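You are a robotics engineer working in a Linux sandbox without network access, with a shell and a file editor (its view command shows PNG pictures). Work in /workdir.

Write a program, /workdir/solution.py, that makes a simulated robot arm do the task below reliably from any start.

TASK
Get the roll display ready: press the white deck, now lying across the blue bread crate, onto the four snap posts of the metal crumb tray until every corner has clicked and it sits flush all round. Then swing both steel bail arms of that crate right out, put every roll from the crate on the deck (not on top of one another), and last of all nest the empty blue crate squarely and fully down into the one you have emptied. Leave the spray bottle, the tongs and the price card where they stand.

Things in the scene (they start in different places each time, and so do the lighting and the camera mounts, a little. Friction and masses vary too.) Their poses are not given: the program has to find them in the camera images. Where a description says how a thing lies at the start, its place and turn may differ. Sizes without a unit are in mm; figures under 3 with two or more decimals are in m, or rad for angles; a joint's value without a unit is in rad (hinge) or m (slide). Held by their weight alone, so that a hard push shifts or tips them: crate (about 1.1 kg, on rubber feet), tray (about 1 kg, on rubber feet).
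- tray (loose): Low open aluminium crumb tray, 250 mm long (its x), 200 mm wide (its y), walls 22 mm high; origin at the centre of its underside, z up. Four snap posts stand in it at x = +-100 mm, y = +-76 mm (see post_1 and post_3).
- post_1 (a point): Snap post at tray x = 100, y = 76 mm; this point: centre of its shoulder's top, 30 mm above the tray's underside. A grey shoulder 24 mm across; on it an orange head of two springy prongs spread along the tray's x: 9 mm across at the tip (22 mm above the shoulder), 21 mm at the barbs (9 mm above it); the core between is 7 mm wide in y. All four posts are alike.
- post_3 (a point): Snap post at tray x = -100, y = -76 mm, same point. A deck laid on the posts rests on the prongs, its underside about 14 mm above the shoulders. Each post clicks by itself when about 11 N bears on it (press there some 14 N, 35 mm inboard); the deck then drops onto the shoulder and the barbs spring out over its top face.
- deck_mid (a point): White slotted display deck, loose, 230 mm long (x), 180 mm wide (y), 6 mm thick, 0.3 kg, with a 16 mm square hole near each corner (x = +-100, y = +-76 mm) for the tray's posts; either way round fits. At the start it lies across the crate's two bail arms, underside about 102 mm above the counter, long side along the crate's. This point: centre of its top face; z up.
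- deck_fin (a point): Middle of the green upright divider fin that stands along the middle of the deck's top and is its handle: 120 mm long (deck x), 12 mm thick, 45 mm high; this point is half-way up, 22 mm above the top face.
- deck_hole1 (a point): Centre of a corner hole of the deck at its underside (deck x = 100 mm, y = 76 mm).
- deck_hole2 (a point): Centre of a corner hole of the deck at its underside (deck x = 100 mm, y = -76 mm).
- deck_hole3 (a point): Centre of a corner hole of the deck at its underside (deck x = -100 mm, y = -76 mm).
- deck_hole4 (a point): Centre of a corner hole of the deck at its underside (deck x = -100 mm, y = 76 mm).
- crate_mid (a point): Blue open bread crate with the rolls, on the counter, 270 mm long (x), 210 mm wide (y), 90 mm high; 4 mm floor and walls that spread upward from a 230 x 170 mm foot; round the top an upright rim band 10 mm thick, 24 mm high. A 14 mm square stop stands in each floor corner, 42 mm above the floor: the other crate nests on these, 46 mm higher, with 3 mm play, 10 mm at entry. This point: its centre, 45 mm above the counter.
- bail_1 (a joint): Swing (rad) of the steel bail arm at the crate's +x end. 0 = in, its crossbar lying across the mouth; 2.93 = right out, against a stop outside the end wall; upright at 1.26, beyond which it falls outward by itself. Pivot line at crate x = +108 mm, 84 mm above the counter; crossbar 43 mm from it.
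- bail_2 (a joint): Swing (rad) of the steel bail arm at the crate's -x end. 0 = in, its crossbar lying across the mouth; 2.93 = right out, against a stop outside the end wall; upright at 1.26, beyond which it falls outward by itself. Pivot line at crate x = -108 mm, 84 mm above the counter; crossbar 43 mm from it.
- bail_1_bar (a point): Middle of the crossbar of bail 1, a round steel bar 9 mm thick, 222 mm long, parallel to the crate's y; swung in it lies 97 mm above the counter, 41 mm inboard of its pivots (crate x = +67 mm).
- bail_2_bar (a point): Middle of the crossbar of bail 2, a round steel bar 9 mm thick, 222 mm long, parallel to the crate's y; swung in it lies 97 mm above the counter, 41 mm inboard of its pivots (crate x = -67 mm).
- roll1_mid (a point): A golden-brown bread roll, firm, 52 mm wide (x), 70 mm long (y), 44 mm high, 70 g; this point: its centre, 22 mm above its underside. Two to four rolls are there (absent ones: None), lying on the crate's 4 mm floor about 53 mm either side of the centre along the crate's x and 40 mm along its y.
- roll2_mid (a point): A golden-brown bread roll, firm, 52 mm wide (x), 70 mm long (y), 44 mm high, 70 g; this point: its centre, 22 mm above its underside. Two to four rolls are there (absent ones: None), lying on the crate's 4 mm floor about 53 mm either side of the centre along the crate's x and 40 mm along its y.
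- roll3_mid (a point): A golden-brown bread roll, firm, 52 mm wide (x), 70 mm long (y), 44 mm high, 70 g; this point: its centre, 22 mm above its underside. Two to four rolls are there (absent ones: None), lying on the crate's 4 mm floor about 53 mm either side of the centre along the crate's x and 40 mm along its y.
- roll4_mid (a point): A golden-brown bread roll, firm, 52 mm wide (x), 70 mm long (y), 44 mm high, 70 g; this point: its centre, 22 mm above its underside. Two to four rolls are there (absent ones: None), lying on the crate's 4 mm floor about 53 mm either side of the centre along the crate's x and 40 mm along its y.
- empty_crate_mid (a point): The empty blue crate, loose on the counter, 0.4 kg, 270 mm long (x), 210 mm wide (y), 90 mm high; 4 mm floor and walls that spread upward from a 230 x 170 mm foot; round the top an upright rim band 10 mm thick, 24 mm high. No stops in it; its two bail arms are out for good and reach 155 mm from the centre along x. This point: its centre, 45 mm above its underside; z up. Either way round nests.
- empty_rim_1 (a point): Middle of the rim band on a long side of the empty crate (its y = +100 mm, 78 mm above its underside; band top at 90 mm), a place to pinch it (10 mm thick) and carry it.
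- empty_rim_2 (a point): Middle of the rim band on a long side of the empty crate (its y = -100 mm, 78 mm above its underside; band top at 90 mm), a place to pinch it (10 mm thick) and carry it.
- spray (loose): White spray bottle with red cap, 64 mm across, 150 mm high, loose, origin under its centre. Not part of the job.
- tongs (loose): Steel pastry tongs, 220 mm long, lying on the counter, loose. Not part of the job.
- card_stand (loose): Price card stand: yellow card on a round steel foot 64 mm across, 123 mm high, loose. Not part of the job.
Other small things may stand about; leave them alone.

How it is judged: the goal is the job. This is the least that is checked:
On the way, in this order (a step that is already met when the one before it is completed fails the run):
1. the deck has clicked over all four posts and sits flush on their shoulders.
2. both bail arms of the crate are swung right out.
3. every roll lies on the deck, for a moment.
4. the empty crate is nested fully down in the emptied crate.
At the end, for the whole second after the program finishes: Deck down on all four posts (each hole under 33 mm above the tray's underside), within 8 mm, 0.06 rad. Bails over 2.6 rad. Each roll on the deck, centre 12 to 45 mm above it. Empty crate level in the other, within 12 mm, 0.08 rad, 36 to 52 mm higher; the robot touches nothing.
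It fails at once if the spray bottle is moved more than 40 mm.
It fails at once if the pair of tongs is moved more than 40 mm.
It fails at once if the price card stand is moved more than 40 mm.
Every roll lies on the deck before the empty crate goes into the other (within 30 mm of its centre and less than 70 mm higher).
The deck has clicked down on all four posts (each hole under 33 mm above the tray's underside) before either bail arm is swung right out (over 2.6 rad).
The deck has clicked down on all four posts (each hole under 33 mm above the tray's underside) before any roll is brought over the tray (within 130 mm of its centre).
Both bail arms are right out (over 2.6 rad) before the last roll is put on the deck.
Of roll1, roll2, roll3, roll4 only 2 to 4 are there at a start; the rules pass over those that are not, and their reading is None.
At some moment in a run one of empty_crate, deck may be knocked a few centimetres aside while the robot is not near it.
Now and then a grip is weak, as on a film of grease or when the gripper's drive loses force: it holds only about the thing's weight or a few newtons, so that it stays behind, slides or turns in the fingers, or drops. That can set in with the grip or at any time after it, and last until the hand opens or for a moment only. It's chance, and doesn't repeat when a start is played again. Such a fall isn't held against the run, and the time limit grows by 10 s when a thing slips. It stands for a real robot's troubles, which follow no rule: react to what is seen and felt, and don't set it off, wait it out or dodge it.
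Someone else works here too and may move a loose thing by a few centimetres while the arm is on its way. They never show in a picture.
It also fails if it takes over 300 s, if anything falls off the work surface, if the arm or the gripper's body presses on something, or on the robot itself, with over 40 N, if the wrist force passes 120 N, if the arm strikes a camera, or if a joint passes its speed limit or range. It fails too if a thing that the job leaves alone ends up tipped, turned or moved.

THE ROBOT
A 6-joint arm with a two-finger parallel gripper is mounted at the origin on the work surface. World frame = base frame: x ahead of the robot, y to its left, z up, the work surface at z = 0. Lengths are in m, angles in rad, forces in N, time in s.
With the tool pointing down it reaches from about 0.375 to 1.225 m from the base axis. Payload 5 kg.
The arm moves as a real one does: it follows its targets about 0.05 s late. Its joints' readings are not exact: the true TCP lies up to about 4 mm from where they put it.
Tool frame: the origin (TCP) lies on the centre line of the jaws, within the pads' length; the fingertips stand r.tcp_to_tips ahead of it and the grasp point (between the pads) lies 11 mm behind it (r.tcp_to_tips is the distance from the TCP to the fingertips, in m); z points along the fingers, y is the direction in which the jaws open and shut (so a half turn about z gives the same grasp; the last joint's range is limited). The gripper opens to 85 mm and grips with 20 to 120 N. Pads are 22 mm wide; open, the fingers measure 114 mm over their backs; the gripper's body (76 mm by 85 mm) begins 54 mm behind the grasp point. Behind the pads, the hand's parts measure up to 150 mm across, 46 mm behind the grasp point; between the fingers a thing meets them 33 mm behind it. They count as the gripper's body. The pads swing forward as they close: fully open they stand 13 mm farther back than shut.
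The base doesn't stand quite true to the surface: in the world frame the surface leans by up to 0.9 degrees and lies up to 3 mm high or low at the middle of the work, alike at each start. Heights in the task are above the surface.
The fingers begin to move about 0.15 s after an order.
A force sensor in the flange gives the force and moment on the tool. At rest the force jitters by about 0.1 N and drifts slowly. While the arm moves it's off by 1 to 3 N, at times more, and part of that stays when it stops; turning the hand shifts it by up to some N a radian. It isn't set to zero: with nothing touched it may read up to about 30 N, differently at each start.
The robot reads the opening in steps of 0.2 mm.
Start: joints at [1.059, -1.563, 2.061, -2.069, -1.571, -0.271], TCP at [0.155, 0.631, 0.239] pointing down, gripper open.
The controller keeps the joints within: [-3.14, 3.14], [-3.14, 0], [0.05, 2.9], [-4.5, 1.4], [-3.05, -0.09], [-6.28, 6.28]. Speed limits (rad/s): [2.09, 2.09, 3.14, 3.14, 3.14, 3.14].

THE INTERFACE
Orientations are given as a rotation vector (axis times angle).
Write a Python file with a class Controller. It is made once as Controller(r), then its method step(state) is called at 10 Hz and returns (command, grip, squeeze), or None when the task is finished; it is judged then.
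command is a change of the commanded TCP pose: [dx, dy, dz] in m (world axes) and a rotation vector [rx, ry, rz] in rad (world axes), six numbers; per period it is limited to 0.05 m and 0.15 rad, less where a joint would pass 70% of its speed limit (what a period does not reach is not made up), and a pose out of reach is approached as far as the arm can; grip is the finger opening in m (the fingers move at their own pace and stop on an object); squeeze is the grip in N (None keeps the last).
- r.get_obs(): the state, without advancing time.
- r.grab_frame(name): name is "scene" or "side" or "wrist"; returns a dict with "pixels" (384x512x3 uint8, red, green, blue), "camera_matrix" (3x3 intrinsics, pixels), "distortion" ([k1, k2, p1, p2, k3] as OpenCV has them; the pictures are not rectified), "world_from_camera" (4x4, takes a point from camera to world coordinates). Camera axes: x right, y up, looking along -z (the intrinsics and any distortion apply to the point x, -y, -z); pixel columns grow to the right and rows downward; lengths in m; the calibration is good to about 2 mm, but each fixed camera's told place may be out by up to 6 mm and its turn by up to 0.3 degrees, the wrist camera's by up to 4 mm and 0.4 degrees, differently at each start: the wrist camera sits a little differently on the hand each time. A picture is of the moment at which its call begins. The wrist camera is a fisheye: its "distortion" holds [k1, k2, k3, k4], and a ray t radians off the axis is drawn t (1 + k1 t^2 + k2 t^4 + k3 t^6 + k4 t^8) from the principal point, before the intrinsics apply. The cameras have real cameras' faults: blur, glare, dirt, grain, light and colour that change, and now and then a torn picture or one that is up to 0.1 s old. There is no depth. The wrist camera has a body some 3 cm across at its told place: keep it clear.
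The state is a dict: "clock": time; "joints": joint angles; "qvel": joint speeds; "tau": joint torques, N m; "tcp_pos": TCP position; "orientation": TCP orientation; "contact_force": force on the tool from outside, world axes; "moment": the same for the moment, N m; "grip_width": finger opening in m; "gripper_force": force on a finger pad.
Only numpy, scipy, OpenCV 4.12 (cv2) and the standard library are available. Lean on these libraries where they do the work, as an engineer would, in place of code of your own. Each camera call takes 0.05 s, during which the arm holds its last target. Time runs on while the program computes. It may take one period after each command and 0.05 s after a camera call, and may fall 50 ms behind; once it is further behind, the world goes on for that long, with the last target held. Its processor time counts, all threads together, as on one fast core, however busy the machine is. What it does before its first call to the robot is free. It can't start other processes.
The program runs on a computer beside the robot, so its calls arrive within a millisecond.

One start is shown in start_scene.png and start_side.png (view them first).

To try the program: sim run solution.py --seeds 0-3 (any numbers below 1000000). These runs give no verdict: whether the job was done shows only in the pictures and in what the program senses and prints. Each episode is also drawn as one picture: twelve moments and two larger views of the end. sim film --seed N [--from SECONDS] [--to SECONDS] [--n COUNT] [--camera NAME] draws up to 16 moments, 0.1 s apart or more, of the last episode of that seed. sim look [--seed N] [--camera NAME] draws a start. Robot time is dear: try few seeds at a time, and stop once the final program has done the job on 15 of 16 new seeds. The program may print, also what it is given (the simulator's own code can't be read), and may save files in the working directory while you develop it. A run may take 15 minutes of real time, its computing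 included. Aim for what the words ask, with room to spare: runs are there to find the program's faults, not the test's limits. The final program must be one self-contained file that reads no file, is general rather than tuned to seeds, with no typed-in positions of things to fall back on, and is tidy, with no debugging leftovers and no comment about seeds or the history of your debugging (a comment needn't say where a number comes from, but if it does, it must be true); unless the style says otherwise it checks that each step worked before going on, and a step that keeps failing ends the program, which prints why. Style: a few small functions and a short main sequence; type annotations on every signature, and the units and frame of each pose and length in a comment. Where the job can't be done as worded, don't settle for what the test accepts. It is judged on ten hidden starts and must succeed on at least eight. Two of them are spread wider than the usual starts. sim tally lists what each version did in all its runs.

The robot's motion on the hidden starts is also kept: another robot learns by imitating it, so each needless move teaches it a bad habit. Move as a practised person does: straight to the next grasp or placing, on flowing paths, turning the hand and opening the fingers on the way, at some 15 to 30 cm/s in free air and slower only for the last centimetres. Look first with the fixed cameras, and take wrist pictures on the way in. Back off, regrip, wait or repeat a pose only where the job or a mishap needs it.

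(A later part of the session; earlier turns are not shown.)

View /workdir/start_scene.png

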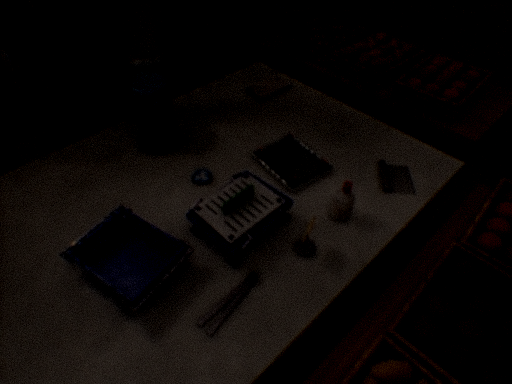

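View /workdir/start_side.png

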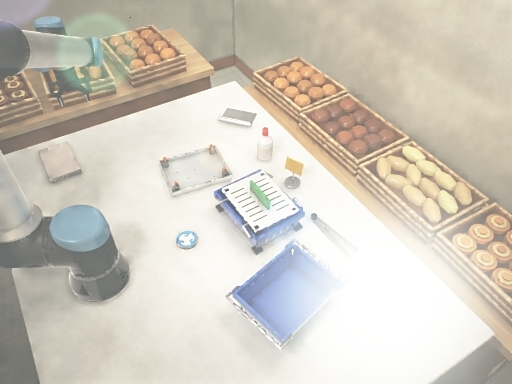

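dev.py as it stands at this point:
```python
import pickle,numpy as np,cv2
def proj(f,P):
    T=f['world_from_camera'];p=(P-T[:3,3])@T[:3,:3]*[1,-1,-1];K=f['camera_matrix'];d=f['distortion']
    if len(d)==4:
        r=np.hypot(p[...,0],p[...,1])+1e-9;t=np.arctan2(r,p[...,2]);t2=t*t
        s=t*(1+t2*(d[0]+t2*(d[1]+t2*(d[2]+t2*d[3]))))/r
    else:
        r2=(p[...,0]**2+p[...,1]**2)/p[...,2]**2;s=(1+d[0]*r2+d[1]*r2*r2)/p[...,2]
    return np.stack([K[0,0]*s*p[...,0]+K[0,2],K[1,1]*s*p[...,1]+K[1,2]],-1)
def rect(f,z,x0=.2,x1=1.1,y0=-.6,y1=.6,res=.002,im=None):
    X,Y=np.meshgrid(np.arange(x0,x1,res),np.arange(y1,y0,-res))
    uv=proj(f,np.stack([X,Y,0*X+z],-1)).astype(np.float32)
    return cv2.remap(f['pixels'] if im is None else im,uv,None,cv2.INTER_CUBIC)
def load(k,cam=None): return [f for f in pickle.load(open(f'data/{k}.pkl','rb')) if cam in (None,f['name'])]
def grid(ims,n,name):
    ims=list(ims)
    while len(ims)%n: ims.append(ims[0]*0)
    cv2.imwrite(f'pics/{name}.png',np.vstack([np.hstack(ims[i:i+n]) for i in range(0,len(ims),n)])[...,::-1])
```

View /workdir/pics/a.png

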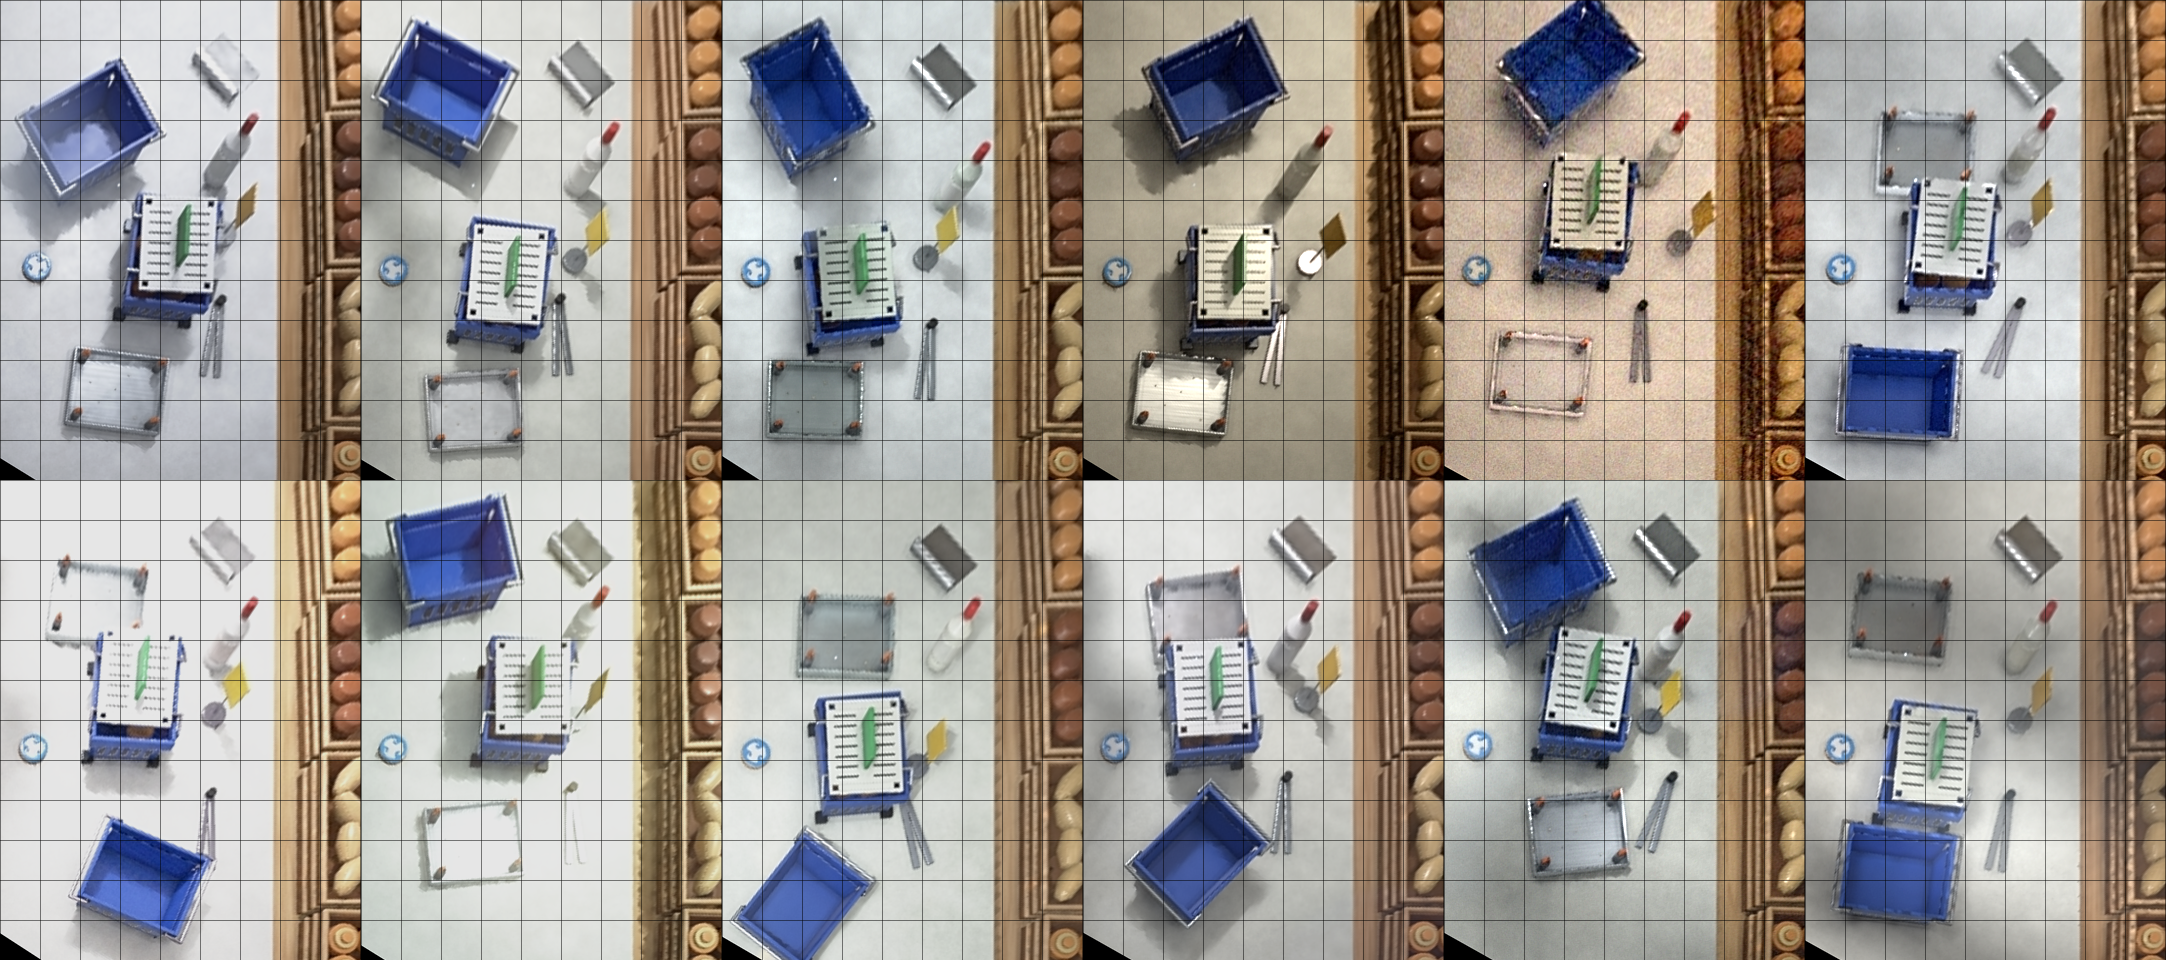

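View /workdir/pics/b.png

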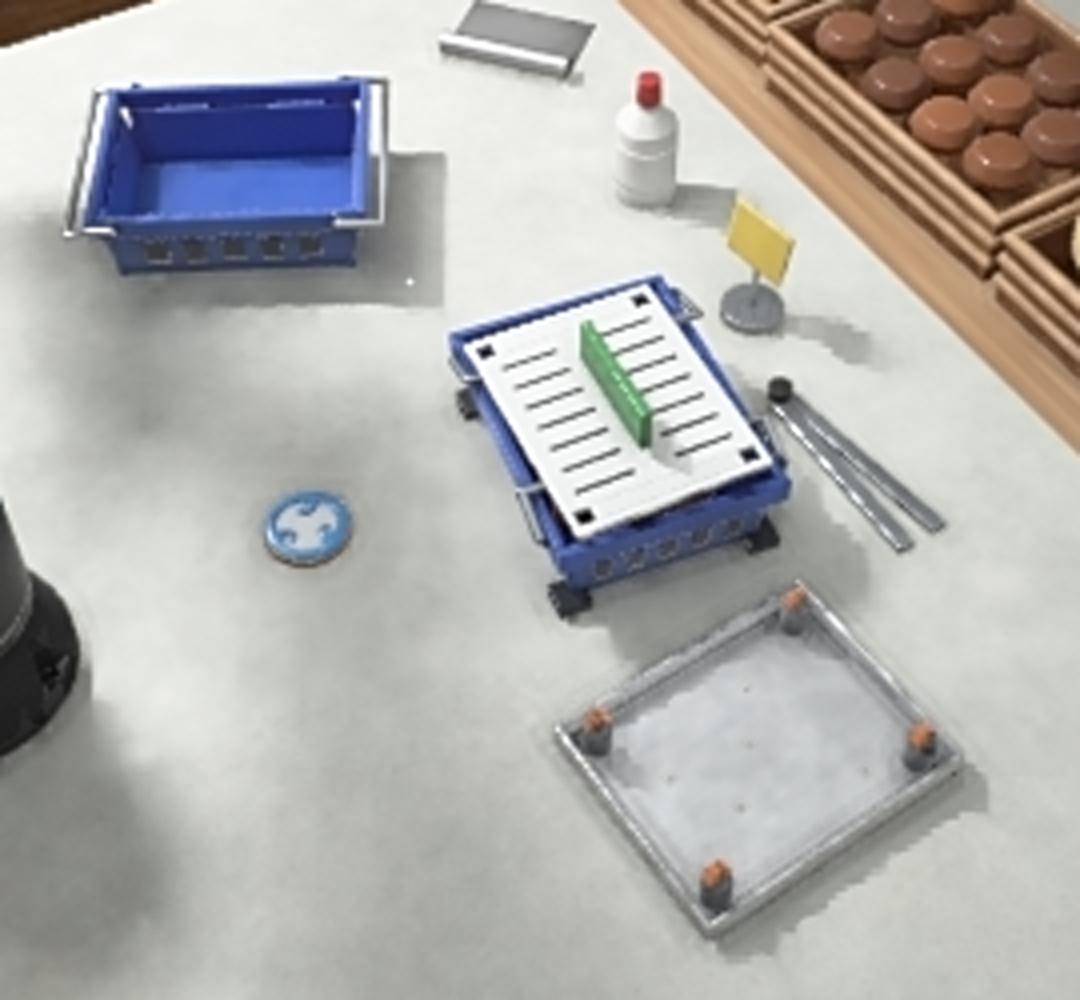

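```bash
cd /workdir; cat > ex1.py <<'E'
import numpy as np, pickle
from scipy.spatial.transform import Rotation as R
def down(y): return R.from_euler('z',y)*R.from_euler('x',np.pi)
class Controller:
    def __init__(s, r):
        s.r=r; s.fr=[]; s.log=[]; s.g=s.main(); s.p=None; s.v=np.zeros(6); s.grip=.085; s.sq=60
    def snap(s,tag,c='wrist'):
        st=s.r.get_obs(); f=s.r.grab_frame(c); f['name']=c; f['state']=st; f['tag']=tag; f['after']=s.r.get_obs(); s.fr.append(f)
    def move(s,p,yaw,speed=.25,tag=None):
        while True:
            e=np.r_[np.array(p)-s.p,.2*(down(yaw)*s.R.inv()).as_rotvec()]; d=np.linalg.norm(e)
            if d<1e-5: break
            w=e/d*min(speed,np.sqrt(2*.5*d+.0006)-.024,d/.1); dv=w-s.v; s.v+=dv*min(1,.08/(np.linalg.norm(dv)+1e-9))
            c=s.v*.1/[1,1,1,.2,.2,.2]; s.p+=c[:3]; s.R=R.from_rotvec(c[3:])*s.R
            yield c
            if tag: s.snap(tag)
        s.v*=0
    def wait(s,n):
        for _ in range(n): yield np.zeros(6)
    def look(s,p,yaw,tag,mv=None):
        yield from s.move(p,yaw,tag=mv); yield from s.wait(3); s.snap(tag); s.snap(tag)
        print(tag,(s.st['tcp_pos']-s.p).round(4),s.st['contact_force'].round(1),s.st['grip_width'])
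    def main(s):
        d=np.radians
        yield from s.look([.41,.39,.27],d(-25),'empty')
        yield from s.look([.37,.30,.17],d(-25),'empty')
        yield from s.look([.563,-.093,.28],d(-98),'deck','mv1')
        yield from s.look([.563,-.093,.20],d(-98),'deck')
        yield from s.look([.51,-.397,.22],d(0),'tray')
        yield from s.look([.51,-.397,.12],d(0),'tray')
        yield from s.look([.51,-.397,.22],d(-90),'tray')
        s.grip=.05
        yield from s.look([.563,-.093,.20],d(-98),'deck')
        yield from s.look([.563,-.093,.125],d(-98),'deck')
        s.grip=0; yield from s.wait(10)
        yield from s.look([.563,-.093,.17],d(-98),'held')
        yield from s.look([.54,-.18,.17],d(0),'held')
        yield from s.look([.51,-.3,.15],d(0),'held','mv2')
        yield from s.look([.51,-.397,.12],d(0),'held')
        yield from s.look([.51,-.397,.085],d(0),'held')
        s.snap('held','side');s.snap('held','scene')
        s.grip=.04; yield from s.wait(6)
        yield from s.look([.51,-.397,.2],d(0),'placed')
        yield from s.look([.563,-.093,.25],d(0),'crate')
        yield from s.look([.563,-.093,.16],d(-8),'crate')
        yield from s.look([.563,-.093,.16],d(-98),'crate')
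        s.snap('crate','side');s.snap('crate','scene')
    def step(s, st):
        s.st=st
        if s.p is None: s.p=st['tcp_pos'].copy(); s.R=R.from_rotvec(st['orientation'])
        s.log.append((st,s.p.copy()))
        c=next(s.g,None)
        if c is None:
            pickle.dump(s.fr,open('/workdir/data/ex1.pkl','wb'));pickle.dump(s.log,open('/workdir/data/ex1log.pkl','wb')); return None
        return c,s.grip,s.sq
E
time sim run ex1.py --seeds 0; python3 -c "
from dev import *
F=[f for f in load('ex1','wrist') if f['tag'][:2]!='mv'][::2]
grid([f['pixels'] for f in F[:9]],3,'a');grid([f['pixels'] for f in F[9:]],3,'b')"
```

View /workdir/pics/a.png

View /workdir/pics/b.png

```text
seed 0: ran (34.31 s, 0.06 s of it while the program computed)
  peaks (forces smoothed over 0.04 s; joint_speed as a share of its limit): {'wrist_N': 6.94, 'joint_speed': 0.42}
  printed:
    empty [ 0. -0.  0.] [ 12.9  -0.  -20.9] 0.085075
    empty [ 0. -0. -0.] [ 13.1  -0.6 -20.9] 0.085075
    deck [0. 0. 0.] [  4.1  -5.1 -21. ] 0.085075
    deck [0. 0. 0.] [  3.6  -5.8 -20.2] 0.085075
    tray [-0. -0. -0.] [ 13.1   4.1 -20.7] 0.085075
    tray [-0.  0.  0.] [ 14.2   4.2 -20.1] 0.085075
    tray [-0.  0.  0.] [  4.7  -6.2 -21. ] 0.085075
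    deck [0. 0. 0.] [  3.7  -5.6 -20.6] 0.05002
    deck [-0.  0. -0.] [  3.2  -5.4 -20.3] 0.05002
    held [-0.0002  0.0001 -0.0003] [  4.4  -4.9 -23.2] 0.011275
    held [-0.0002  0.0001 -0.0003] [ 13.7   4.5 -23.5] 0.011275
    held [-0.0002  0.0002 -0.0003] [ 13.5   4.3 -23.8] 0.011275
    held [-0.0001  0.0002 -0.0003] [ 13.7   4.2 -23.5] 0.011275
    held [-0.0001  0.0002 -0.0003] [ 13.5   3.5 -22.6] 0.011275
    placed [0. 0. 0.] [ 13.9   3.9 -20.4] 0.039975
    crate [0. 0. 0.] [ 13.7   3.6 -21. ] 0.039975
    crate [-0.  0. -0.] [ 13.7   2.6 -19.8] 0.039975
    crate [ 0.  0. -0.] [  3.9  -6.1 -20.5] 0.039975
seed 0 drawn, picture: /workdir/pics/film_13_0.png
1 run

real	1m8.287s
user	0m0.028s
sys	0m0.020s
```

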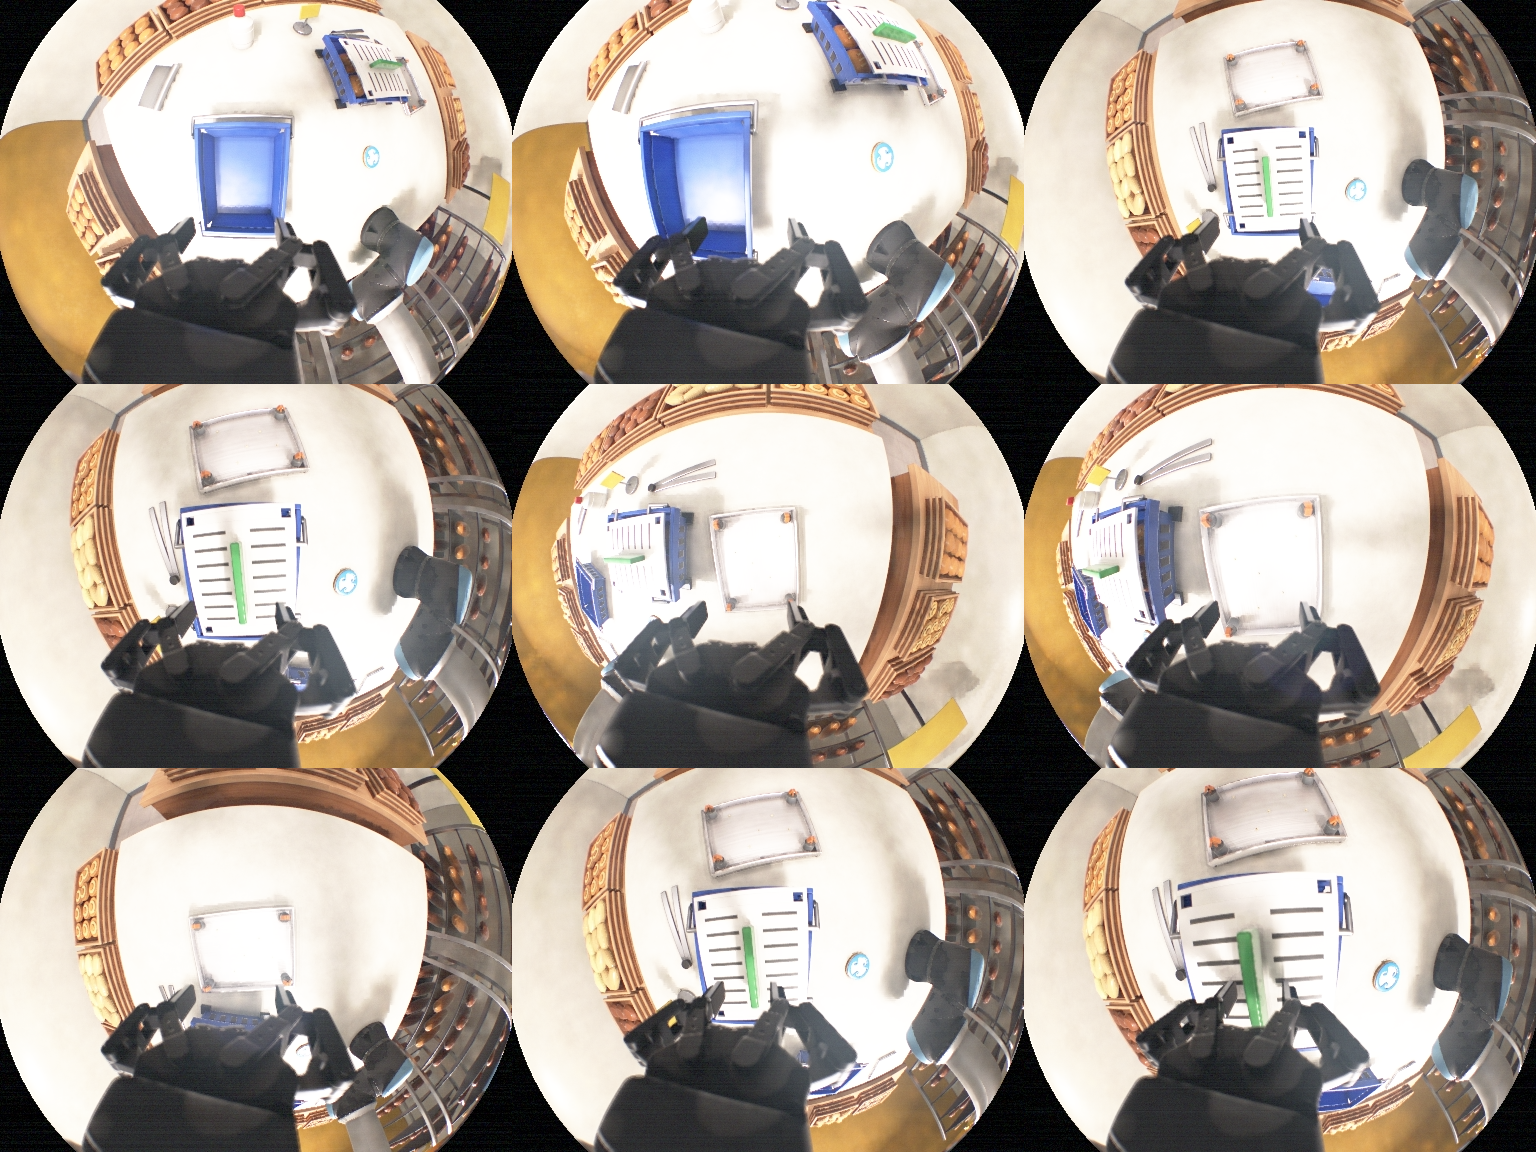

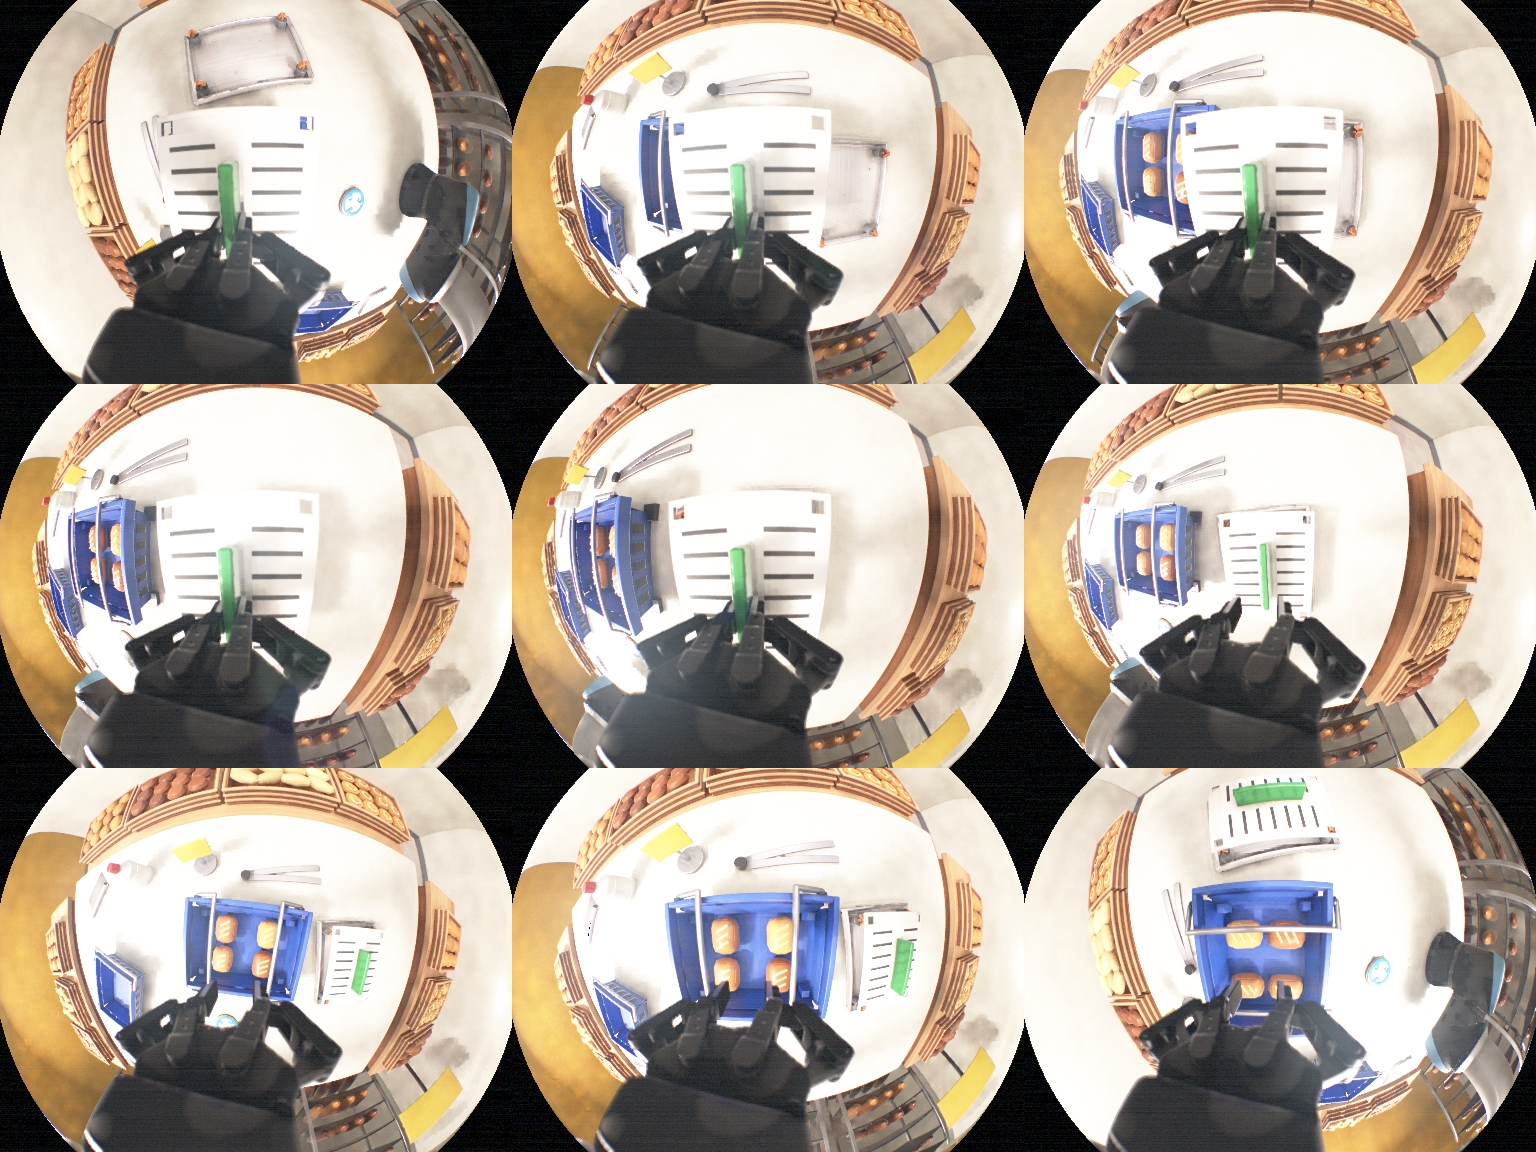

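```bash
cd /workdir; python3 -c "
from dev import *
F=[f for f in load('ex1','wrist') if f['tag'][:2]!='mv'][::2]
def c(f,x,y,z): return rect(f,z,x-.175,x+.175,y-.175,y+.175,.0005)
grid([c(F[3],.563,-.093,.108),c(F[5],.51,-.397,.04),c(F[8],.51,-.397,.04),c(F[1],.41,.39,.09),c(F[16],.563,-.093,.09),c(F[17],.563,-.093,.09)],3,'a')
z=lambda f,x,y,s=128:cv2.resize(f['pixels'][y:y+s,x:x+s],None,fx=700/s,fy=700/s,interpolation=cv2.INTER_CUBIC)
grid([z(F[5],165,100,140),z(F[8],170,0,160),z(F[13],150,90,180),z(F[16],140,100,200),z(F[1],110,90,170),z(F[17],170,0,160)],3,'b')
"
```

View /workdir/pics/a.png

View /workdir/pics/b.png

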